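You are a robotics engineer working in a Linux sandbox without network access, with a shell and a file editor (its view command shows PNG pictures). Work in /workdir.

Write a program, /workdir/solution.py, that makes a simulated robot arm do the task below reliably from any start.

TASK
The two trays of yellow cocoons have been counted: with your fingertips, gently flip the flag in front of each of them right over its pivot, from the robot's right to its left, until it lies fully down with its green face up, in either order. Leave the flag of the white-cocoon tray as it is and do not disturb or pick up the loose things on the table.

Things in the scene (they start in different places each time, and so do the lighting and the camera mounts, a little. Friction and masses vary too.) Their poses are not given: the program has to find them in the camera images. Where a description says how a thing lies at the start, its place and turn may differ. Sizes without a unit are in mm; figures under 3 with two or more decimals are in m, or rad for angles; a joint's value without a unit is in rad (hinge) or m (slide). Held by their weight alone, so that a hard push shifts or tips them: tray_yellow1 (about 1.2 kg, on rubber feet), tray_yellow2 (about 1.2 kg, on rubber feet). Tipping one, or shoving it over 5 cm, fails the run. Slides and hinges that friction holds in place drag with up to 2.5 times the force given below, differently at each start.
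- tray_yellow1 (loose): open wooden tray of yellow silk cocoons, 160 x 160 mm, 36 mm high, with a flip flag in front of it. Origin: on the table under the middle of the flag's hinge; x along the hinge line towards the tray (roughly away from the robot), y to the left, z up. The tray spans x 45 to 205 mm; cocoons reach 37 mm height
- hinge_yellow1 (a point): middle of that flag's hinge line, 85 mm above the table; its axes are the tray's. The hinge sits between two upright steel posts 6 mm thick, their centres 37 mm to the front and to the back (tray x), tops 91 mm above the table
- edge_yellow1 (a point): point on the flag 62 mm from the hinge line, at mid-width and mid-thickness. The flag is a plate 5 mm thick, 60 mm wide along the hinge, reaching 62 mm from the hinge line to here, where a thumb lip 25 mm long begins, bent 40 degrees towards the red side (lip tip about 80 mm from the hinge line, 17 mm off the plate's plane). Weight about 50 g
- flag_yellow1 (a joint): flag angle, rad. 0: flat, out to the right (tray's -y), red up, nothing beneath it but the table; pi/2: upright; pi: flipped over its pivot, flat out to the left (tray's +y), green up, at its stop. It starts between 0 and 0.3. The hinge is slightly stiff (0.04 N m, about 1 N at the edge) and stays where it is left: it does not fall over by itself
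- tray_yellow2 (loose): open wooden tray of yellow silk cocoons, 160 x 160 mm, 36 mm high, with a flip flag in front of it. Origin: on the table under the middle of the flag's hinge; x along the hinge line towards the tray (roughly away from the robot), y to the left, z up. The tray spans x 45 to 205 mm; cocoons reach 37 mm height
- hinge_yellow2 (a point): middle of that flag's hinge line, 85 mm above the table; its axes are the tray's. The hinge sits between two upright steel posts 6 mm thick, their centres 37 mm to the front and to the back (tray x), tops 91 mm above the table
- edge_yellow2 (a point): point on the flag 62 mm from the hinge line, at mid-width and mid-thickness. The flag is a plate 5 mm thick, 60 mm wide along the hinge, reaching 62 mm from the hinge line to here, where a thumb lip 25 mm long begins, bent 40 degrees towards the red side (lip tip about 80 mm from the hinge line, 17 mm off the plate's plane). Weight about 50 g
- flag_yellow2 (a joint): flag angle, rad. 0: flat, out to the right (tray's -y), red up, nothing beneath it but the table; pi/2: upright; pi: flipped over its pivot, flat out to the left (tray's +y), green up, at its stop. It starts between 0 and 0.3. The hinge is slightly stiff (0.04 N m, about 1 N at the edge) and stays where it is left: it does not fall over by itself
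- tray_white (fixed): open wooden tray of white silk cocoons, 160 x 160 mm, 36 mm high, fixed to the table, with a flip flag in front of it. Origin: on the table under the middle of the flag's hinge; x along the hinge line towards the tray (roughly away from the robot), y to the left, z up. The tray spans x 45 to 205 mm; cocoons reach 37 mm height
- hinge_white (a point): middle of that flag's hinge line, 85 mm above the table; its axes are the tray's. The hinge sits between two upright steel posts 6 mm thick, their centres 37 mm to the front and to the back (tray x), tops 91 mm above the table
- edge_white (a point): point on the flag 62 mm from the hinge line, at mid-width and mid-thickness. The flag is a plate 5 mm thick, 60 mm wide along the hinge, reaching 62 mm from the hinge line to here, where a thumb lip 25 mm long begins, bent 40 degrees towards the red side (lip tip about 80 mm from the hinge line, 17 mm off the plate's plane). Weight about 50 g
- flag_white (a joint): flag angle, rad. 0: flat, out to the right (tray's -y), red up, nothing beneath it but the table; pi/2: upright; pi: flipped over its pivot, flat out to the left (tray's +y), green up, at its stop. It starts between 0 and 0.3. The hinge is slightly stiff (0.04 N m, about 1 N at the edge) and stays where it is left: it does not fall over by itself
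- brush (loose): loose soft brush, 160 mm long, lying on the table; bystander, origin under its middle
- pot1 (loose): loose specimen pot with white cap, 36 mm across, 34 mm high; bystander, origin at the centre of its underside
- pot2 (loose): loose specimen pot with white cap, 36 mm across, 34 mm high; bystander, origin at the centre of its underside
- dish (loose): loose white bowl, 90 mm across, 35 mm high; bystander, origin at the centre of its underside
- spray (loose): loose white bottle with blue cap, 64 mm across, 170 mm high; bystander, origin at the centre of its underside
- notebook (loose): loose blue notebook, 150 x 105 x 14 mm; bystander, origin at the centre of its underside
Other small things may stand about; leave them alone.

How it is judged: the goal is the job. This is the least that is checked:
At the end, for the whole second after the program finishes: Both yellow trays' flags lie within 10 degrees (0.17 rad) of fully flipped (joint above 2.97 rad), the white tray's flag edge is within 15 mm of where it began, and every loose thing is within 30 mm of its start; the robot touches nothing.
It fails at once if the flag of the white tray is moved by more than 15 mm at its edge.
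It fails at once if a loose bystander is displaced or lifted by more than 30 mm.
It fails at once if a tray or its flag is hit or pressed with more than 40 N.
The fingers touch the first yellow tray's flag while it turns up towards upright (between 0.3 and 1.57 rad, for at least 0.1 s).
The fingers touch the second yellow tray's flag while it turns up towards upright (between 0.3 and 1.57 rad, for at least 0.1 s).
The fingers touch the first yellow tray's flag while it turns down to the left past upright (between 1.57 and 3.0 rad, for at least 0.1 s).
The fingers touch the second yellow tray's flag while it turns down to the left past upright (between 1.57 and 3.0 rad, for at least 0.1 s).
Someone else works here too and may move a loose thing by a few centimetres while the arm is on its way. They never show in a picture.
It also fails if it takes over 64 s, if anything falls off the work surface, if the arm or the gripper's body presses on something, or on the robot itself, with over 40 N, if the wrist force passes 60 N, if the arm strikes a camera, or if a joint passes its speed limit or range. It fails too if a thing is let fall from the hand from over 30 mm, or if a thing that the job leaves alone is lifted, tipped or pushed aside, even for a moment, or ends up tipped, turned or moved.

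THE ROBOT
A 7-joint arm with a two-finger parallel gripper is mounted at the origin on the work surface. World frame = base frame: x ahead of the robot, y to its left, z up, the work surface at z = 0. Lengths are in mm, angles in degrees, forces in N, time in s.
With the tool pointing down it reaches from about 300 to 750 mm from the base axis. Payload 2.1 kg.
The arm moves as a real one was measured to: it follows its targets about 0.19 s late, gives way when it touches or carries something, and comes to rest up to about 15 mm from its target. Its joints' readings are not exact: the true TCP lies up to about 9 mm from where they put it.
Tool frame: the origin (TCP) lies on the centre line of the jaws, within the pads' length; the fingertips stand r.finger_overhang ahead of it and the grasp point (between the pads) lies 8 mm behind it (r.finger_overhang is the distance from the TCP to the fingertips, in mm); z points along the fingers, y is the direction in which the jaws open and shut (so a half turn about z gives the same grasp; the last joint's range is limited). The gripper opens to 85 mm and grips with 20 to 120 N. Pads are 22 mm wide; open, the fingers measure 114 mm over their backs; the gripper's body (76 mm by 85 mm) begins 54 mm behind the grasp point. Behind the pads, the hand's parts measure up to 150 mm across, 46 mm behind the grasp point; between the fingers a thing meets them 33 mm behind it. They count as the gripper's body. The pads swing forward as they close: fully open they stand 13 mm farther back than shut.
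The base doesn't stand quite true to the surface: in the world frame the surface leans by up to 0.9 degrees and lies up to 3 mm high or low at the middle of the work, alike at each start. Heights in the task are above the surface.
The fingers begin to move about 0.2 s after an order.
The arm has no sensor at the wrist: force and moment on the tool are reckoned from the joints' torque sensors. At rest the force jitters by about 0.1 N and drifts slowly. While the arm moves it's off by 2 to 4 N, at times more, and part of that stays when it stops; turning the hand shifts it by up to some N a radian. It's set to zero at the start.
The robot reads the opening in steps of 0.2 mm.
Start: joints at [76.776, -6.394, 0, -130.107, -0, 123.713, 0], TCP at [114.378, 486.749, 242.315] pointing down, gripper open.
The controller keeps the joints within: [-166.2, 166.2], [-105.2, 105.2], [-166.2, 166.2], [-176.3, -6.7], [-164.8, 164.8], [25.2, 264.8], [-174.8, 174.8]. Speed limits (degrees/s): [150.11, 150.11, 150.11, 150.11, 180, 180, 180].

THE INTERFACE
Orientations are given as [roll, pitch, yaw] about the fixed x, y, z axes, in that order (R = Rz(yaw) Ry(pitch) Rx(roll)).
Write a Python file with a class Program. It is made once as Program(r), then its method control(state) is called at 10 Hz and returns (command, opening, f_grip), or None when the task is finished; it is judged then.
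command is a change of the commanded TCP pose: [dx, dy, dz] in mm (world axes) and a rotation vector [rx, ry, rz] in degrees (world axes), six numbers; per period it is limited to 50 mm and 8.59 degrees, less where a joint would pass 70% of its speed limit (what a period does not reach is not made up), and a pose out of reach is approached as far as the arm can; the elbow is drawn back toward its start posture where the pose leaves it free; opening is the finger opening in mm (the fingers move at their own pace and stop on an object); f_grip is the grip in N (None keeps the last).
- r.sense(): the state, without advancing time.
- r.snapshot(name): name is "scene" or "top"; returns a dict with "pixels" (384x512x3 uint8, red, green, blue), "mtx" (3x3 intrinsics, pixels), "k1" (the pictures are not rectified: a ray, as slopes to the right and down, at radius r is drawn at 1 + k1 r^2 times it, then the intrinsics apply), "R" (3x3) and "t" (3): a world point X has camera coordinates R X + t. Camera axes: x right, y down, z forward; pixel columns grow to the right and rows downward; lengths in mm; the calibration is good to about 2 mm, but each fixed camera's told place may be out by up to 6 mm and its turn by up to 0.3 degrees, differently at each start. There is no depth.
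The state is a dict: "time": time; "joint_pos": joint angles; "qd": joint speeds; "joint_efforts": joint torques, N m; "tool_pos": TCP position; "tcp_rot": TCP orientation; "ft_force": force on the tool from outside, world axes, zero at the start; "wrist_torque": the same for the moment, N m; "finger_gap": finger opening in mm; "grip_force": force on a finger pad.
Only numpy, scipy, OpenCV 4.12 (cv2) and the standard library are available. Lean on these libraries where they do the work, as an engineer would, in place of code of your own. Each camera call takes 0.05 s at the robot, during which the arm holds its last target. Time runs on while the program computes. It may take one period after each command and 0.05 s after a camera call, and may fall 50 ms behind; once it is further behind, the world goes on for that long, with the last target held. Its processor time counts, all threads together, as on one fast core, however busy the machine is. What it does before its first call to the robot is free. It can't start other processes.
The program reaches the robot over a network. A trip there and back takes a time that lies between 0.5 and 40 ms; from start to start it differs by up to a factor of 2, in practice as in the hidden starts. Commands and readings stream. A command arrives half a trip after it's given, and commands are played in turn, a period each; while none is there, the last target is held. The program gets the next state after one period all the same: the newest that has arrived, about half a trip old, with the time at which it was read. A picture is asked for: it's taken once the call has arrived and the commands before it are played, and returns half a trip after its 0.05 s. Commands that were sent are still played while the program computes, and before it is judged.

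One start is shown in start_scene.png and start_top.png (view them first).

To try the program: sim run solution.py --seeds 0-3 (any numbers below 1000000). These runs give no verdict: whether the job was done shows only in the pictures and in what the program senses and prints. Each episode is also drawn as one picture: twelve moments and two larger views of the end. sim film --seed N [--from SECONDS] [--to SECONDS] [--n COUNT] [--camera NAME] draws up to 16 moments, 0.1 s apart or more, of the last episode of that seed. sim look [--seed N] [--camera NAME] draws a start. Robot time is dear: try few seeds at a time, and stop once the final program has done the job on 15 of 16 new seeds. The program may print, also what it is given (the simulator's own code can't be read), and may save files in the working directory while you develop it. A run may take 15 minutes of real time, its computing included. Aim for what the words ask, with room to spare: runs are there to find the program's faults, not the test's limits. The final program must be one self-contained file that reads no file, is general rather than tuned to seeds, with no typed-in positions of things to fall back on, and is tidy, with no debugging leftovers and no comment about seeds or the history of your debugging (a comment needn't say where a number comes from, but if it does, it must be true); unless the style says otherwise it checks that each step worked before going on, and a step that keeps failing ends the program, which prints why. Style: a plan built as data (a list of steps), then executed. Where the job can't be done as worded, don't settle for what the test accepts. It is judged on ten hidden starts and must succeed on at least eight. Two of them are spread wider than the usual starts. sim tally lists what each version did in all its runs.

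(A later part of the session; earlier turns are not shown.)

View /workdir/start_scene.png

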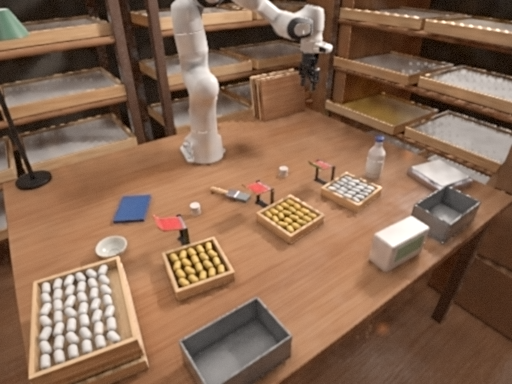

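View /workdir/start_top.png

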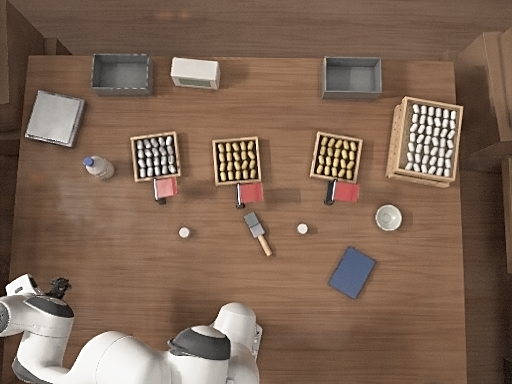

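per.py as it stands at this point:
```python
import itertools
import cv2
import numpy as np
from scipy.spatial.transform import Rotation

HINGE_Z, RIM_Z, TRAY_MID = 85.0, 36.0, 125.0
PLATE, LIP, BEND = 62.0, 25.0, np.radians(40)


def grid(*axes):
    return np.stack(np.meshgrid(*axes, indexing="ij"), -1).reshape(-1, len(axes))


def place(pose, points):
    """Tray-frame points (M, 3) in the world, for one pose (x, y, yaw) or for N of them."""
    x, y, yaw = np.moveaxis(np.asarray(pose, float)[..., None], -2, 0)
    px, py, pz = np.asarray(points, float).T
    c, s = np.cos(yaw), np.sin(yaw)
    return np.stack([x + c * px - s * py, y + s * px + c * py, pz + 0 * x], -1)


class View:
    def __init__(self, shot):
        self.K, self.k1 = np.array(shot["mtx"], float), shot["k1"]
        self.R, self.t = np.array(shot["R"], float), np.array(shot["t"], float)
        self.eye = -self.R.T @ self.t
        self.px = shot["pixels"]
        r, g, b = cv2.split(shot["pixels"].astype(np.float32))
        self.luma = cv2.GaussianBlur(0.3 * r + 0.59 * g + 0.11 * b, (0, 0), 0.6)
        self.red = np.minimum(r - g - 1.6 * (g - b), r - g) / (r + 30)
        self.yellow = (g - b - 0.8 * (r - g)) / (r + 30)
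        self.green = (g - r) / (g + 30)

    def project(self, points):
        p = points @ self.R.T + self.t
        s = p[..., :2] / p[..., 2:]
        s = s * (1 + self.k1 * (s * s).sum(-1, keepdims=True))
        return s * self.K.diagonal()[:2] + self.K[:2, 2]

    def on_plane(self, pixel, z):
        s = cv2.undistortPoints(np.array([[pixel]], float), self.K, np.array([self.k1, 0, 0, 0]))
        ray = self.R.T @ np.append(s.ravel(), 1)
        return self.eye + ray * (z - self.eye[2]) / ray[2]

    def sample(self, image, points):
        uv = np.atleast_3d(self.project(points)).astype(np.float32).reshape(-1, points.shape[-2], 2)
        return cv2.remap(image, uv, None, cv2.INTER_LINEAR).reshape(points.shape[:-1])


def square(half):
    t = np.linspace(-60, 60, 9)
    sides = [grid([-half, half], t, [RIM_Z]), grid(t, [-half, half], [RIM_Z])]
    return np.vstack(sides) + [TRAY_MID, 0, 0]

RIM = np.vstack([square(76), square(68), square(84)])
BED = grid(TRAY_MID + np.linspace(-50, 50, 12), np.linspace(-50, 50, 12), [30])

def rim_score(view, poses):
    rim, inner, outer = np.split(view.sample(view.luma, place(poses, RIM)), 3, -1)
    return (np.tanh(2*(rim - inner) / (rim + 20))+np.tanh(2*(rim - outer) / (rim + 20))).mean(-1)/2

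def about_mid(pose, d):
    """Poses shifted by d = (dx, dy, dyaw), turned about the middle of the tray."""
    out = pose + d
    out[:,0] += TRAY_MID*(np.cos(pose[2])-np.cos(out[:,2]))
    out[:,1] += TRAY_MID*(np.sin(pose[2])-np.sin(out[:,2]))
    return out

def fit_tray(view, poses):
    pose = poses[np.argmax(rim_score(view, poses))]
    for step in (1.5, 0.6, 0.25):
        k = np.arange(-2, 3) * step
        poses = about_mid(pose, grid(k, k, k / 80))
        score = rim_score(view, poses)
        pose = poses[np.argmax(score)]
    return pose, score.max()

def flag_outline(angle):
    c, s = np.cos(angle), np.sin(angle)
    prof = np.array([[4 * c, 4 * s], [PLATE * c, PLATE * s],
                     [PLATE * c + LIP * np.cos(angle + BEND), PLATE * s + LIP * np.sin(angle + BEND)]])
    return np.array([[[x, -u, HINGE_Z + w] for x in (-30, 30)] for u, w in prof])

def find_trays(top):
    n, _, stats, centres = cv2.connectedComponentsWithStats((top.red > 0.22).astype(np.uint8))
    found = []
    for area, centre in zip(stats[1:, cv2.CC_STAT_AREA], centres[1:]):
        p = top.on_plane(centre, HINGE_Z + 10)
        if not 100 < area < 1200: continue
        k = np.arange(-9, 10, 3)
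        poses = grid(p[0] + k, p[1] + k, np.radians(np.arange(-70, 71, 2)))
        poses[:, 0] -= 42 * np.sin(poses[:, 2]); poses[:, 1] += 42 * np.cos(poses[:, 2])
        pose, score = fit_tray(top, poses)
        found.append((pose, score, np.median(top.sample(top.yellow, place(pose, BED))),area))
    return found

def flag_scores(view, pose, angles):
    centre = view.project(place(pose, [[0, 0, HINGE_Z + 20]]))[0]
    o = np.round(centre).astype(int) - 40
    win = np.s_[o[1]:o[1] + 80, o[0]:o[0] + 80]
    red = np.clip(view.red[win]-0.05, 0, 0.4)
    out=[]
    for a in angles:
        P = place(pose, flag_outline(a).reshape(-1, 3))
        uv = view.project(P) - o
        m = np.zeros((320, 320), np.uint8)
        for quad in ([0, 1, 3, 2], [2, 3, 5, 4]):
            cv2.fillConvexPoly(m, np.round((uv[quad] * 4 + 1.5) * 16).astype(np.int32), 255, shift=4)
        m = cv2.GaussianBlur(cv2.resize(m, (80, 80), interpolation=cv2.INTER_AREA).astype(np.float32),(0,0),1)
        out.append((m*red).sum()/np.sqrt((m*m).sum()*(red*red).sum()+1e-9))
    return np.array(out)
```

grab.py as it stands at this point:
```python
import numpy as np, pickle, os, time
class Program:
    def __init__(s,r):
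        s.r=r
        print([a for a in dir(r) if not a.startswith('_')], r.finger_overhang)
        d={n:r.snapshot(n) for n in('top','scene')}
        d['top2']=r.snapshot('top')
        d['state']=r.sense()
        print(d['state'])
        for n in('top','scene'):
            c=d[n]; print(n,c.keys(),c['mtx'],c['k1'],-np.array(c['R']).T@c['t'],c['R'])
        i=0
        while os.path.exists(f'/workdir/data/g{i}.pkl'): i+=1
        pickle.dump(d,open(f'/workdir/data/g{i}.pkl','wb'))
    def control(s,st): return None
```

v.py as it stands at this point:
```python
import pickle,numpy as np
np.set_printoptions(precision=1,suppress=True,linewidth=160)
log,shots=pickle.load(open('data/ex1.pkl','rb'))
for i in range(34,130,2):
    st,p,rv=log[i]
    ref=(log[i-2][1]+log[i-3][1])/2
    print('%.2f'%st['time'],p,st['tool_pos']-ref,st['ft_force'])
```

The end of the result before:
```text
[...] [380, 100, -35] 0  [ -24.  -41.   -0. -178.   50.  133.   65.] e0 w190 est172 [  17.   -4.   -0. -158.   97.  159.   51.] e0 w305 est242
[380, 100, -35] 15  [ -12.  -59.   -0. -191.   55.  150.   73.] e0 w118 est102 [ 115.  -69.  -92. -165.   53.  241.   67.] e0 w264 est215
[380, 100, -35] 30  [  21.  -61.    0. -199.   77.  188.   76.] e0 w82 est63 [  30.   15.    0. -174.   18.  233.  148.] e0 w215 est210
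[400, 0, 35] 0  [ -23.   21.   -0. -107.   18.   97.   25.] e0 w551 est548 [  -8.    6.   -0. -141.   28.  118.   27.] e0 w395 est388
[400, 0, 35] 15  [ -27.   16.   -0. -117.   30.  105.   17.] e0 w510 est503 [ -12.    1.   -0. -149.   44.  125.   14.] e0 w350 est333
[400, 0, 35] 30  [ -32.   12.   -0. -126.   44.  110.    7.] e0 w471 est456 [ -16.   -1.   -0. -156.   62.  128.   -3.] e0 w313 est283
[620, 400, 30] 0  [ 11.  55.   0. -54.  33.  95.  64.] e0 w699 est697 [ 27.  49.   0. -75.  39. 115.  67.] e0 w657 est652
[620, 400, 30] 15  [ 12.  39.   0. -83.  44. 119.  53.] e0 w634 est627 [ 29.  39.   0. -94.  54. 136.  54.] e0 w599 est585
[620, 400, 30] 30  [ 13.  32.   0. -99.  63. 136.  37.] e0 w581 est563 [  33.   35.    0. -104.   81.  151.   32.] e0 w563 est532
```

```bash
cd /workdir; cat > solution.py <<'E'
"""Flip the flags of the two yellow-cocoon trays with the shut fingertips.

The hand is tilted to the right, so that its fingertips reach under a flag's
lip. They lift the lip, move in to the plate, sweep it over the hinge and press
it lightly on to its stop. Lengths are in mm, angles in rad, forces in N.

Flag plane: (u, w) from the hinge line, u to the tray's right and w up.
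"""
from collections import Counter, deque, namedtuple
from dataclasses import dataclass

import cv2
import numpy as np
from scipy.interpolate import PchipInterpolator
from scipy.spatial.transform import Rotation

rad = np.radians

# Tray and flag.
HINGE_Z, RIM_Z, TRAY_MID = 85.0, 36.0, 125.0
PLATE, LIP, BEND, HALF_THICK, HALF_WIDTH = 62.0, 25.0, rad(40), 2.5, 30.0

# Arm and hand.
SHOULDER, TCP_TO_WRIST, WRIST_OFFSET = np.array([0, 0, 333.0]), 269.0, 88.0
WRIST_RANGE = (380.0, 660.0)      # comfortable distances from shoulder to wrist
HALF_PAD = 11.0
# The shut hand as tapered boxes. Each end: (behind the fingertips, half x, half y).
HAND = [((0, 11, 7), (38, 11, 8)),
        ((30, 12, 12), (48, 13, 32)),
        ((48, 13, 32), (85, 13, 58)),
        ((50, 19, 20), (85, 19, 30)),
        ((80, 30, 38), (150, 36, 38))]

# Motion.
PERIOD = 0.1
TRAVEL_Z, HOVER_Z = 250.0, 165.0
OVERLAP = (24.0, 19.0)            # fingertips past the lip's tip, at the start and end of the lift
RUN_UP = rad(12)                  # a stroke starts this far short of the flag
LIFTED, NEARLY_DOWN = rad(60), rad(158)
PUSH_RADIUS = 48.0
FORCE_LIMIT, SEAT_FORCE = 10.0, 4.0
DOWN_ENOUGH = np.pi - 0.13
MAX_TRIES, LAST_RETRY_TIME, TIME_LIMIT = 3, 47.0, 61.0

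Step = namedtuple("Step", "action tray")
FLIP = ["approach", "aim", "enter", "lift", "sweep", "seat", "leave", "inspect"]


class StepFailed(Exception):
    pass


# ---------------------------------------------------------------- geometry

def grid(*axes):
    return np.stack(np.meshgrid(*axes, indexing="ij"), -1).reshape(-1, len(axes))


def unit(angle):
    return np.array([np.cos(angle), np.sin(angle)])


def place(pose, points):
    """Tray-frame points (M, 3) in the world, for one pose (x, y, yaw) or for N of them."""
    x, y, yaw = np.moveaxis(np.asarray(pose, float)[..., None], -2, 0)
    px, py, pz = np.asarray(points, float).T
    c, s = np.cos(yaw), np.sin(yaw)
    return np.stack([x + c * px - s * py, y + s * px + c * py, pz + 0 * x], -1)


def poses_around(pose, shifts, turns):
    """A grid of tray poses about the given one, turned about the middle of the tray."""
    poses = pose + grid(shifts, shifts, turns)
    poses[:, :2] += TRAY_MID * (unit(pose[2]) - unit(poses[:, 2]).T)
    return poses


def flag_profile(angle):
    """Hinge, bend and lip tip in the flag plane."""
    bend = PLATE * unit(angle)
    return np.array([4 * unit(angle), bend, bend + LIP * unit(angle + BEND)])


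def flag_edges(angle):
    """Both ends of the hinge, of the bend and of the lip tip, in the tray frame."""
    return np.array([[x, -u, HINGE_Z + w] for u, w in flag_profile(angle)
                     for x in (-HALF_WIDTH, HALF_WIDTH)])


def hand_rotation(yaw, tilt, lean):
    """Jaws along the hinge; the hand tilted to the tray's right and leant to its front."""
    upright = Rotation.from_matrix([[0, -1, 0], [-1, 0, 0], [0, 0, -1]])
    return Rotation.from_euler("ZXY", [yaw, tilt, -lean]) * upright


def hand_parts(tip, rotation):
    """The corners of each part of the hand in the world."""
    return [tip + rotation.apply(np.vstack([grid([-x, x], [-y, y], [-s]) for s, x, y in part]))
            for part in HAND]


@dataclass
class Tray:
    pose: np.ndarray              # x, y, yaw as the top camera sees it
    yellow: bool
    name: str = ""
    shift: np.ndarray = None      # added to the pose, gives it as the scene camera sees it
    angle: float = 0.0

    def hinge(self):
        return np.append(self.pose[:2], HINGE_Z)

    def outline(self):
        """Points on the hinge, the post tops and the flag."""
        top = grid(np.linspace(-40, 40, 9), [-4, 4], [HINGE_Z + 6])
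        return place(self.pose, np.vstack([top, flag_edges(self.angle)]))


@dataclass
class Stroke:
    """The fingertips' way round one hinge, with the hand's attitude held."""
    hinge: np.ndarray
    yaw: float
    tilt: float
    lean: float
    start: float                  # the flag's angle beforehand

    def rotation(self):
        return hand_rotation(self.yaw, self.tilt, self.lean)

    def axis(self):
        """From the fingertips towards the wrist, in the flag plane."""
        return unit(np.pi / 2 - self.tilt)

    def world(self, point):
        return self.hinge + place([0, 0, self.yaw], [[0, -point[0], point[1]]])[0]

    def at_lip(self, angle):
        """Fingertip place that holds the lip at this angle. The overlap shrinks on
        the way up, so that friction helps the flag along and cannot jam it."""
        overlap = np.interp(angle, [0, LIFTED], OVERLAP)
        tip = flag_profile(angle)[2] + HALF_THICK * unit(angle + BEND - np.pi / 2)
        corner = tip - overlap * unit(max(np.pi / 2 - self.tilt, angle + BEND))
        return self.world(corner + HALF_PAD * unit(-self.tilt))

    def at_plate(self, angle):
        """Fingertip place that holds the plate at this angle."""
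        behind = unit(angle - np.pi / 2)
        gap = HALF_THICK + HALF_PAD * abs(behind @ unit(-self.tilt))
        return self.world(PUSH_RADIUS * unit(angle) + gap * behind)

    def needs_lift(self):
        return self.start < LIFTED - RUN_UP / 2

    def entry(self):
        if self.needs_lift():
            return self.at_lip(self.start - RUN_UP)
        return self.at_plate(self.start - 2 * RUN_UP)

    def backed_off(self, point):
        """Far enough back along the fingers to be clear of the lip."""
        return point + self.world(40 * self.axis()) - self.hinge

    def hover(self):
        point = self.backed_off(self.entry())
        return np.append(point[:2], max(point[2], HOVER_Z))


def wrist_distance(tip, rotation, overhang):
    along_tool = rotation.apply([0, 0, 1])
    reach = tip - (overhang + TCP_TO_WRIST) * along_tool - SHOULDER
    along = reach @ along_tool
    return np.hypot(along, np.linalg.norm(reach - along * along_tool) - WRIST_OFFSET)


def clearance(tip, rotation, points):
    """Least distance from the points to boxes round the pads, the linkage and the body."""
    local = rotation.inv().apply(points - tip)
    boxes = [(0, 40, 11, 10), (35, 75, 20, 60), (73, 260, 42, 60)]
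    return min(np.linalg.norm(np.maximum(
        np.abs(local + [0, 0, (near + far) / 2]) - [x, y, (far - near) / 2], 0), axis=1).min()
        for near, far, x, y in boxes)


def choose_stroke(tray, others, eye, overhang):
    """The attitude that keeps within reach, clear of the other flags and in the camera's sight."""
    obstacles = np.vstack([other.outline() for other in others])
    sight = (eye - tray.hinge()) / np.linalg.norm(eye - tray.hinge())

    def cost(stroke):
        rotation, entry = stroke.rotation(), stroke.entry()
        reach = [wrist_distance(p, rotation, overhang)
                 for p in (stroke.hover(), entry, stroke.at_plate(np.pi))]
        strain = max(0, max(reach) - WRIST_RANGE[1]) + 0.15 * max(0, WRIST_RANGE[0] - min(reach))
        crowding = max(0, 22 - clearance(entry, rotation, obstacles))
        end_on = max(0, rotation.apply([0, 0, -1]) @ sight - 0.65)
        return (strain + 3 * crowding + 150 * end_on
                + 400 * (stroke.tilt - rad(37)) ** 2 + 30 * stroke.lean ** 2)

    attitudes = rad(grid([20, 25, 30, 35, 40], [-20, -10, 0, 10, 20, 30, 40]))
    return min((Stroke(tray.hinge(), tray.pose[2], tilt, lean, tray.angle)
                for tilt, lean in attitudes), key=cost)


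# ---------------------------------------------------------------- vision

class View:
    """One picture with its calibration and colour measures."""

    def __init__(self, shot):
        self.K, self.k1 = np.array(shot["mtx"], float), float(shot["k1"])
        self.R, self.t = np.array(shot["R"], float), np.array(shot["t"], float)
        self.eye = -self.R.T @ self.t
        self.rgb = shot["pixels"].astype(np.float32)
        r, g, b = cv2.split(self.rgb)
        self.luma = cv2.GaussianBlur(0.3 * r + 0.59 * g + 0.11 * b, (0, 0), 0.6)
        self.red = np.minimum(r - g - 1.6 * (g - b), r - g) / (r + 30)
        self.green = np.minimum(g - r, 2 * (g - b)) / (g + 30)
        self.yellow = (g - b - 0.8 * (r - g)) / (r + 30)

    def project(self, points):
        p = points @ self.R.T + self.t
        s = p[..., :2] / p[..., 2:]
        s = s * (1 + self.k1 * (s * s).sum(-1, keepdims=True))
        return s * self.K.diagonal()[:2] + self.K[:2, 2]

    def ray(self, pixel):
        s = cv2.undistortPoints(np.array([[pixel]], float), self.K, np.array([self.k1, 0, 0, 0]))
        ray = self.R.T @ np.append(s.ravel(), 1)
        return ray / np.linalg.norm(ray)

    def on_plane(self, pixel, z):
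        ray = self.ray(pixel)
        return self.eye + ray * (z - self.eye[2]) / ray[2]

    def sample(self, image, points):
        pixels = self.project(points).astype(np.float32).reshape(-1, points.shape[-2], 2)
        return cv2.remap(image, pixels, None, cv2.INTER_LINEAR).reshape(points.shape[:-1])


class Window:
    """A square cut-out of a view about a world point, enlarged, to draw model parts in."""
    ZOOM = 3

    def __init__(self, view, point, half):
        self.view, self.side = view, 2 * half * self.ZOOM
        self.corner = view.project(point) - half

    def cut(self, image):
        warp = np.column_stack([np.eye(2) / self.ZOOM, self.corner])
        return cv2.warpAffine(image, warp, (self.side, self.side), borderMode=cv2.BORDER_REPLICATE,
                              flags=cv2.INTER_LINEAR | cv2.WARP_INVERSE_MAP)

    def draw(self, parts, values):
        canvas = np.zeros((self.side, self.side), np.float32)
        for part, value in zip(parts, values):
            pixels = (self.view.project(part) - self.corner) * self.ZOOM
            cv2.fillConvexPoly(canvas, cv2.convexHull(np.round(pixels * 16).astype(np.int32)),
                               value, shift=4)
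        return canvas


def square(half):
    along = np.linspace(-60, 60, 9)
    sides = [grid([-half, half], along, [RIM_Z]), grid(along, [-half, half], [RIM_Z])]
    return np.vstack(sides) + [TRAY_MID, 0, 0]


RIM = np.vstack([square(76), square(68), square(84)])     # on, inside and outside the rim
BED = grid(TRAY_MID + np.linspace(-50, 50, 12), np.linspace(-50, 50, 12), [30])


def rim_score(view, poses):
    """How much a bright square ridge shows where each pose puts the rim; up to 1."""
    rim, inner, outer = np.split(view.sample(view.luma, place(poses, RIM)), 3, -1)
    return np.mean([np.tanh(2 * (rim - side) / (rim + 20)).mean(-1) for side in (inner, outer)], 0)


def best_pose(score, poses, turning=True):
    """The best of the poses, refined on ever finer grids, and its score."""
    pose = poses[np.argmax(score(poses))]
    for step in (1.5, 0.6, 0.25):
        shifts = step * np.arange(-2, 3)
        poses = poses_around(pose, shifts, shifts / 80 if turning else [0])
        scores = score(poses)
        pose = poses[np.argmax(scores)]
    return pose, scores.max()


def find_trays(top, scene):
    """The three trays, from left to right: each is a square rim behind a red flag."""
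    _, _, stats, centres = cv2.connectedComponentsWithStats((top.red > 0.2).astype(np.uint8))
    found = []
    for area, centre in zip(stats[1:, cv2.CC_STAT_AREA], centres[1:]):
        if not 80 < area < 1500:
            continue
        x, y, _ = top.on_plane(centre, HINGE_Z + 10)
        shifts = np.arange(-9, 10, 3)
        poses = grid(x + shifts, y + shifts, rad(np.arange(-70, 71, 2)))
        poses[:, :2] += 42 * unit(poses[:, 2] + np.pi / 2).T
        pose, score = best_pose(lambda p: rim_score(top, p), poses)
        if score > 0.3 and all(np.linalg.norm(pose[:2] - p[:2]) > 60 for _, p in found):
            found.append((score, pose))
    if len(found) < 3:
        raise StepFailed(f"only {len(found)} trays with a red flag are in sight")
    poses = sorted((p for _, p in sorted(found, key=lambda f: -f[0])[:3]), key=lambda p: -p[1])
    tints = np.array([np.median(top.sample(top.yellow, place(p, BED))) for p in poses])
    if np.sort(tints)[1] - tints.min() < 0.03:
        raise StepFailed("the white cocoons can't be told from the yellow")
    trays = [Tray(pose, tint > tints.min(), name)
             for pose, tint, name in zip(poses, tints, ("left", "middle", "right"))]

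    # The cameras disagree by nearly the same shift for all trays.
    shifts = grid(np.arange(-36, 37, 2.0), np.arange(-36, 37, 2.0), [0])
    scores = [rim_score(scene, tray.pose + shifts) for tray in trays]
    common = shifts[np.argmax(sum(scores))]
    near = shifts[np.linalg.norm(shifts - common, axis=1) < 9]
    for tray in trays:
        pose, _ = best_pose(lambda p: rim_score(scene, p), tray.pose + near, turning=False)
        tray.shift = pose - tray.pose
    return trays


def track_tray(tray, top, scene):
    """Find a known tray again, also if it has been moved; return the pose and its score."""
    def score(poses):
        return rim_score(top, poses) + rim_score(scene, poses + tray.shift)

    pose, fit = best_pose(score, tray.pose[None])
    if fit < 0.7:
        wide = best_pose(score, poses_around(tray.pose, np.arange(-60, 61, 5), rad(np.arange(-20, 21, 4))))
        if wide[1] > fit + 0.05:
            return wide
    return pose, fit


def measure_flag(sightings, angles):
    """The angle at which the flag's red and green faces best explain the pictures,
    and how well. A sighting is a view and the tray's pose in it."""
    fit = np.zeros(len(angles))
    for view, pose in sightings:
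        window = Window(view, place(pose, [[0, 0, HINGE_Z + 25]])[0], 42)
        colours = [window.cut(np.clip(view.red - 0.05, 0, 0.35)),
                   window.cut(np.clip(view.green + 0.05, 0, 0.35))]
        for i, angle in enumerate(angles):
            edges = place(pose, flag_edges(angle))
            faces = sorted((edges[:4], edges[2:]), key=lambda f: -np.linalg.norm(f.mean(0) - view.eye))
            sides = [1 if np.cross(f[2] - f[0], f[1] - f[0]) @ (view.eye - f[0]) > 0 else 2 for f in faces]
            drawing = window.draw(faces, sides)
            for side in set(sides):
                mask = drawing == side
                fit[i] += colours[side - 1][mask].sum() ** 2 / (mask.sum() + 100) / Window.ZOOM ** 2
    return angles[np.argmax(fit)], fit.max()


def find_fingers(view, empty, tip, rotation):
    """Pixel offset from where the fingers should show to where they do, and the match (up
    to 1). `empty` is an earlier view from the same camera, without the hand there."""
    window, search = Window(view, tip, 40), 12 * Window.ZOOM
    now, before = window.cut(view.rgb), window.cut(empty.rgb)

    def distance(colour, low, high):
        gain = np.clip((now * colour).sum(-1) / ((colour * colour).sum(-1) + 1), low, high)
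        return np.linalg.norm(now - gain[..., None] * colour, axis=-1)

    to_background, to_hand = distance(before, 0.7, 1.1), distance(np.array([100, 96, 94]), 0.2, 1.4)
    evidence = ((to_background - to_hand) / (to_background + to_hand + 10)).astype(np.float32)

    parts = hand_parts(tip, rotation)
    hand, fingers = window.draw(parts, [1] * len(parts)), window.draw(parts[:2], [1, 1])
    away = cv2.distanceTransform((fingers == 0).astype(np.uint8), cv2.DIST_L2, 3) / Window.ZOOM
    template = ((2 * hand - 1) * np.exp(-(away / 5) ** 2))[search:-search, search:-search]
    match = cv2.matchTemplate(evidence, template, cv2.TM_CCORR) / np.abs(template).sum()
    _, best, _, at = cv2.minMaxLoc(match)
    return (np.array(at) - search) / Window.ZOOM, best


def locate_hinge(tray, top, scene, offset):
    """The hinge in the arm's own coordinates. The scene camera's ray to it, corrected by the
    fingers' offset in that picture, is sharp; the top camera and the height fix the rest."""
    rays = [(scene.eye, scene.ray(scene.project(tray.hinge() + tray.shift) - offset), 1.5),
            (top.eye, top.ray(top.project(tray.hinge())), 7.0)]
    rows, values = [np.array([[0, 0, 1 / 4.5]])], [[HINGE_Z / 4.5]]
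    for eye, ray, spread in rays:
        rows.append((np.eye(3) - np.outer(ray, ray)) / spread)
        values.append(rows[-1] @ eye)
    return np.linalg.lstsq(np.vstack(rows), np.concatenate(values), rcond=None)[0]


# ---------------------------------------------------------------- motion

class Arm:
    """Leads the fingertips along paths. Its motions are generators of commands."""

    def __init__(self, state, overhang):
        self.state, self.overhang = state, overhang
        self.attitude = np.array([rad(state["tcp_rot"][2]) + np.pi / 2, 0, 0])   # yaw, tilt, lean
        self.target = self.tip()
        self.sent = np.array(state["tool_pos"], float), self.rotation()
        self.trail = deque([self.target] * 3, maxlen=3)
        self.trim = np.zeros(3)
        self.forces = deque(maxlen=5)

    def update(self, state):
        self.state = state
        self.forces.append(np.array(state["ft_force"], float))

    def rotation(self):
        return Rotation.from_euler("xyz", self.state["tcp_rot"], degrees=True)

    def tip(self):
        return self.state["tool_pos"] + self.rotation().apply([0, 0, self.overhang])

    def mean_force(self):
        return np.mean(self.forces, 0)

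    def command(self, target, gain=0.2):
        """One period towards the target. The trim takes up what the arm falls short by."""
        error = (self.trail[0] + self.trail[1]) / 2 - self.tip()
        self.trim = np.clip(self.trim + gain * error, -20, 20)
        self.target = target
        self.trail.append(target)
        rotation = hand_rotation(*self.attitude)
        tcp = target + self.trim - rotation.apply([0, 0, self.overhang])
        turn = (rotation * self.sent[1].inv()).as_rotvec(degrees=True)
        shift, self.sent = tcp - self.sent[0], (tcp, rotation)
        return np.concatenate([shift, turn]), 0.0, 30.0

    def travel(self, point, attitude):
        """Swing round the base at travel height to above the point, turning the hand."""
        def polar(p):
            return [np.hypot(p[0], p[1]), np.arctan2(p[1], p[0]), p[2]]

        first = np.concatenate([polar(self.target), self.attitude])
        change = np.concatenate([polar(point), attitude]) - first
        arch = max(0, TRAVEL_Z - (self.target[2] + point[2]) / 2)
        turn = np.abs(change[3:]).max()
        seconds = max(1.2, abs(change[0]) / 200, abs(change[1]) / 0.8, turn / 1.0)
        for f in np.linspace(0, 1, int(seconds / PERIOD) + 1)[1:]:
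            now = first + change * f * f * (3 - 2 * f)
            self.attitude = now[3:]
            yield self.command(np.append(now[0] * unit(now[1]), now[2]), gain=0)

    def follow(self, points, speed, limit=FORCE_LIMIT):
        """Go smoothly through the points; fail if the force changes by more than the limit."""
        points = np.vstack([self.target, points])
        along = np.append(0, np.cumsum(np.linalg.norm(np.diff(points, axis=0), axis=1) + 1e-6))
        count = int(along[-1] / speed / PERIOD) + 3
        pace = np.minimum(np.minimum(np.arange(1, count + 1), np.arange(count, 0, -1)), 3)
        rest = self.mean_force()
        for point in PchipInterpolator(along, points)(along[-1] * np.cumsum(pace) / pace.sum()):
            yield self.command(point)
            force = np.linalg.norm(self.forces[-1] - rest)
            if force > limit:
                self.target = self.tip()
                raise StepFailed(f"the hand met {force:.0f} N")

    def settle(self, within, patience=1.5):
        for i in range(int(patience / PERIOD)):
            yield self.command(self.target)
            if i >= 2 and np.linalg.norm(self.tip() - self.target) < within:
                return
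        miss = np.linalg.norm(self.tip() - self.target)
        if miss > 3 * within:
            raise StepFailed(f"the hand stays {miss:.0f} mm from its target")

    def press_down(self, lowest, speed):
        """Sink until something holds the fingertips up; tell whether it did."""
        rest, floor = self.mean_force()[2], lowest - 15
        while self.tip()[2] > lowest and self.target[2] > floor:
            yield self.command(self.target - [0, 0, speed * PERIOD], gain=0)
            if self.forces[-1][2] - rest > SEAT_FORCE:
                return True
        return False


# ---------------------------------------------------------------- the job

class Program:
    def __init__(self, r):
        self.r = r
        self.arm = Arm(r.sense(), r.finger_overhang)
        self.trays, self.empty, self.stroke = [], None, None
        self.script = self.run()

    def control(self, state):
        self.arm.update(state)
        return next(self.script, None)

    def run(self):
        for _ in range(MAX_TRIES):
            try:
                self.survey()
                break
            except StepFailed as why:
                print(f"survey failed: {why}")
        else:
            print("Stopped: the trays were not found.")
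            return
        # Left first: the hand works on a flag's right, where a flipped neighbour would reach.
        plan = [Step(action, tray) for tray in self.trays if tray.yellow for action in FLIP]
        yield from self.execute(plan)

    def execute(self, plan):
        """Do the steps in turn. After a failure, withdraw and start that flag again."""
        failures = Counter()
        while plan:
            step = plan.pop(0)
            try:
                yield from getattr(self, step.action)(step.tray)
            except StepFailed as why:
                print(f"{step.action} failed at the {step.tray.name} tray: {why}")
                failures[step.tray.name] += 1
                yield from self.leave(step.tray)
                if failures[step.tray.name] >= MAX_TRIES or self.arm.state["time"] > LAST_RETRY_TIME:
                    print(f"Stopped: out of tries or time for the {step.tray.name} flag.")
                    return
                again = [Step(action, step.tray) for action in ["review"] + FLIP]
                plan = again + [later for later in plan if later.tray is not step.tray]
        print("Both yellow trays' flags are down, green face up.")

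    def look(self):
        return View(self.r.snapshot("top")), View(self.r.snapshot("scene"))

    def survey(self):
        top, scene = self.look()
        self.trays, self.empty = find_trays(top, scene), scene
        for tray in self.trays:
            tray.angle, _ = measure_flag([(top, tray.pose), (scene, tray.pose + tray.shift)],
                                         np.arange(0, 0.5, 0.02))

    def relocate(self, tray, top, scene):
        """Update the tray's pose from the pictures; return how far its hinge has moved."""
        pose, fit = track_tray(tray, top, scene)
        if fit < 0.35:
            raise StepFailed("the tray is not in sight")
        moved, tray.pose = np.linalg.norm(pose[:2] - tray.pose[:2]), pose
        return moved

    def read_flag(self, tray):
        top, scene = self.look()
        self.relocate(tray, top, scene)
        sighting = [(scene, tray.pose + tray.shift)]
        rough, _ = measure_flag(sighting, np.linspace(0, np.pi, 32))
        tray.angle, fit = measure_flag(sighting, np.clip(rough + np.arange(-0.1, 0.11, 0.02), 0, np.pi))
        if fit < 0.3:
            raise StepFailed("the flag is not in sight")

    def review(self, tray):
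        yield from self.arm.settle(5)
        self.read_flag(tray)

    def approach(self, tray):
        others = [other for other in self.trays if other is not tray]
        stroke = self.stroke = choose_stroke(tray, others, self.empty.eye, self.arm.overhang)
        above = np.append(stroke.hover()[:2], TRAVEL_Z)
        yield from self.arm.travel(above, [stroke.yaw, stroke.tilt, stroke.lean])
        yield from self.arm.follow([stroke.hover()], 130, limit=2 * FORCE_LIMIT)
        yield from self.arm.settle(3)

    def aim(self, tray):
        """See the tray and the fingers in the same picture, and set the stroke by that."""
        top, scene = self.look()
        self.arm.update(self.r.sense())
        if self.relocate(tray, top, scene) > 8:
            yield from self.approach(tray)
            yield from self.aim(tray)
            return
        offset, match = find_fingers(scene, self.empty, self.arm.tip(), self.arm.rotation())
        if match < 0.25:
            raise StepFailed("the fingers can't be made out")
        self.stroke.hinge = locate_hinge(tray, top, scene, offset)

    def enter(self, tray):
        entry = self.stroke.entry()
        yield from self.arm.follow([self.stroke.backed_off(entry)], 70, limit=6)
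        yield from self.arm.follow([entry], 40, limit=6)
        yield from self.arm.settle(3)

    def lift(self, tray):
        stroke = self.stroke
        if stroke.needs_lift():
            angles = np.linspace(stroke.start - RUN_UP, LIFTED, 12)[1:]
            yield from self.arm.follow([stroke.at_lip(a) for a in angles], 50)
            yield from self.arm.follow([stroke.at_lip(LIFTED - RUN_UP / 2),
                                        stroke.at_plate(LIFTED - RUN_UP)], 50)

    def sweep(self, tray):
        stroke = self.stroke
        first = LIFTED - RUN_UP if stroke.needs_lift() else stroke.start - 2 * RUN_UP
        angles = np.linspace(first, NEARLY_DOWN, 14)[1:]
        yield from self.arm.follow([stroke.at_plate(a) for a in angles], 45)
        yield from self.arm.settle(4)

    def seat(self, tray):
        flat = self.stroke.at_plate(np.pi)[2]
        if not (yield from self.arm.press_down(flat - 14, 14)):
            raise StepFailed("the flag's stop was not felt")

    def leave(self, tray):
        clear = self.stroke.backed_off(self.arm.target)
        if clear[2] < TRAVEL_Z:
            yield from self.arm.follow([clear, np.append(clear[:2], TRAVEL_Z)], 110, limit=np.inf)

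    def inspect(self, tray):
        yield from self.review(tray)
        if tray.angle < DOWN_ENOUGH:
            raise StepFailed(f"the flag stands at {tray.angle:.2f} rad")
E
cat > dev_tail.py <<'E'

# ---- development logging
import pickle, os
_P = Program
class _R:
    def __init__(s, r, log): s.r, s.log, s.finger_overhang = r, log, r.finger_overhang
    def sense(s): return s.r.sense()
    def snapshot(s, n):
        c = s.r.snapshot(n); s.log['shots'].append((n, c, s.r.sense(), s.log.get('step'))); return c
def _spy(name, show):
    f = globals()[name]
    def g(*a, **k):
        o = f(*a, **k); print('   ', name, show(o, a)); return o
    globals()[name] = g
np.set_printoptions(precision=1, suppress=True)
_spy('find_fingers', lambda o, a: (o[0], round(o[1], 2)))
_spy('locate_hinge', lambda o, a: o - a[0].hinge())
_spy('track_tray', lambda o, a: ((o[0] - a[0].pose) * [1, 1, 57.3], round(float(o[1]), 2)))
_spy('choose_stroke', lambda o, a: (a[0].name, a[0].pose * [1, 1, 57.3], np.degrees([o.tilt, o.lean]), round(float(o.start), 2)))
class Program(_P):
    def __init__(s, r):
        s.log = dict(shots=[], ticks=[], strokes=[]); super().__init__(_R(r, s.log))
        for a in FLIP + ['review']:
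            def w(tray, a=a, f=getattr(s, a)):
                s.log['step'] = a; n = len(s.log['ticks']); f0 = s.arm.mean_force()
                try: yield from f(tray)
                finally:
                    T = s.log['ticks'][n:]
                    if T and a in ('enter', 'lift', 'sweep', 'seat', 'leave'):
                        s.line += ' %s F%.1f e%.0f' % (a, max(np.linalg.norm(t['st']['ft_force'] - f0) for t in T), max(t['err'] for t in T))
                    if a == 'seat': s.line += ' dz%.1f' % (s.arm.tip()[2] - s.stroke.at_plate(np.pi)[2])
                    if a == 'aim': s.log['strokes'].append(dict(vars(s.stroke)))
                    if a == 'inspect': print('   ', s.line, 'angle %.2f t %.1f' % (tray.angle, s.arm.state['time'])); s.line = ''
            setattr(s, a, w)
        s.line = ''
    def control(s, st):
        ref = (s.arm.trail[0] + s.arm.trail[1]) / 2
        c = super().control(st)
        s.log['ticks'].append(dict(st=dict(st), tip=s.arm.tip(), ref=ref, err=np.linalg.norm(ref - s.arm.tip()), trim=s.arm.trim.copy(), step=s.log.get('step')))
        if c is None:
            Q = np.array([t['st']['joint_pos'] for t in s.log['ticks']]); print('    q', Q.min(0).round(), Q.max(0).round(), s.line)
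            i = 0
            while os.path.exists(f'/workdir/data/r{i}.pkl'): i += 1
            s.log['trays'] = [dict(vars(t)) for t in s.trays]
            pickle.dump(s.log, open(f'/workdir/data/r{i}.pkl', 'wb')); print('    saved', i)
        return c
E
cat > t2.py <<'E'
from solution import *
import pickle,time
np.set_printoptions(precision=1,suppress=True)
for i in range(14):
    d=pickle.load(open(f'data/g{i}.pkl','rb'))
    t0=time.time();top=View(d['top']);sc=View(d['scene'])
    T=find_trays(top,sc);t1=time.time()
    s=''
    for t in T:
        t.angle,f=measure_flag([(top,t.pose),(sc,t.pose+t.shift)],np.arange(0,.5,.02))
        a2,f2=measure_flag([(sc,t.pose+t.shift)],np.linspace(0,np.pi,64))
        s+=f' {t.shift[:2]} {t.angle:.2f} {a2:.2f}({f2:.1f})'
    t2=time.time()
    for t in T:
        if t.yellow:
            k=choose_stroke(t,[o for o in T if o is not t],sc.eye,11); s+=f' {np.degrees([k.tilt,k.lean])}'
    print(i,'%.2f %.2f %.2f'%(t1-t0,t2-t1,time.time()-t2),s)
log,shots=pickle.load(open('data/ex1.pkl','rb'))
for s in shots[1:]:
    st=s['state'];R=Rotation.from_euler('xyz',st['tcp_rot'],degrees=True);tip=st['tool_pos']+R.apply([0,0,11])
    print(find_fingers(View(s['scene']),View(shots[0]['scene']),tip,R))
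print(hand_rotation(rad(76.776+90),0,0).as_euler('xyz',degrees=True))
E
python3 t2.py
```

```text
0 0.19 0.08 0.02  [-14.2   9.8] 0.10 0.10(4.7) [-13.8   6.9] 0.24 0.25(7.0) [-13.1   0.6] 0.04 0.05(34.1) [35. 10.] [35.  0.]
1 0.14 0.08 0.02  [  9.8 -13.8] 0.18 0.15(6.3) [ 11.9 -13.1] 0.30 0.25(1.5) [ 12.2 -14. ] 0.14 0.15(20.1) [35. 20.] [35. 10.]
2 0.12 0.08 0.02  [-7.3  1.9] 0.28 0.25(2.0) [-9.8  2.6] 0.20 0.20(11.8) [-7.8  1.8] 0.24 0.25(18.2) [35.  0.] [35. 10.]
3 0.13 0.08 0.02  [ 0.  -1.4] 0.06 0.05(5.8) [ 0.6 -2. ] 0.26 0.25(5.7) [ 2.  -3.4] 0.14 0.15(20.4) [35. 30.] [35. 10.]
4 0.13 0.07 0.02  [-3.6  9.1] 0.32 0.25(2.7) [-2.4  8.2] 0.34 0.30(7.0) [-1.1  2.6] 0.16 0.15(27.2) [35.  0.] [35. 10.]
5 0.12 0.08 0.02  [ 3.1 -1.1] 0.12 0.10(5.5) [1.4 1.4] 0.30 0.25(4.4) [0.4 3.4] 0.22 0.20(19.5) [35. 10.] [35.  0.]
6 0.12 0.08 0.02  [1.4 4. ] 0.28 0.20(1.5) [1.1 3.8] 0.10 0.10(7.8) [2.4 2.9] 0.28 0.30(15.0) [35. 10.] [35. 30.]
7 0.13 0.08 0.02  [12.  -5.4] 0.12 0.10(4.8) [ 9.6 -1.4] 0.18 0.15(15.2) [11.4 -0.9] 0.28 0.25(15.7) [35. 20.] [35. 10.]
8 0.13 0.08 0.02  [-13.4   3.8] 0.10 0.10(15.6) [-11.8   2.6] 0.24 0.25(12.7) [-8.4 -0.9] 0.34 0.35(13.4) [35.  0.] [35. 20.]
9 0.12 0.08 0.02  [0.  7.9] 0.20 0.15(0.6) [-0.6  7.2] 0.16 0.15(3.5) [-4.9  3.8] 0.16 0.15(37.9) [35. 10.] [35. 10.]
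10 0.12 0.08 0.02  [0.9 7.1] 0.30 0.25(2.3) [2.4 4.9] 0.24 0.25(5.8) [2.6 4.9] 0.24 0.25(18.1) [35. 10.] [35. 10.]
11 0.11 0.08 0.02  [ 5.8 -5.6] 0.14 0.10(6.1) [ 3.6 -3.6] 0.12 0.10(14.2) [ 2.6 -5.1] 0.22 0.20(34.8) [35. 30.] [35. 20.]
12 0.12 0.08 0.02  [  9.6 -13. ] 0.14 0.15(3.3) [ 6.6 -8. ] 0.18 0.15(14.8) [ 5.4 -6.6] 0.10 0.10(32.1) [35. 10.] [35. 10.]
13 0.12 0.08 0.02  [-5.8 -5.4] 0.12 0.10(5.3) [-5.1 -4.2] 0.24 0.25(7.5) [-7.6 -2.6] 0.16 0.15(22.4) [35. 10.] [35. 10.]
(array([ 2.3, -6.3]), 0.4829133450984955)
(array([ 0.7, -6. ]), 0.3836010992527008)
(array([ 1. , -4.7]), 0.5035557746887207)
[180.    0.   76.8]
```

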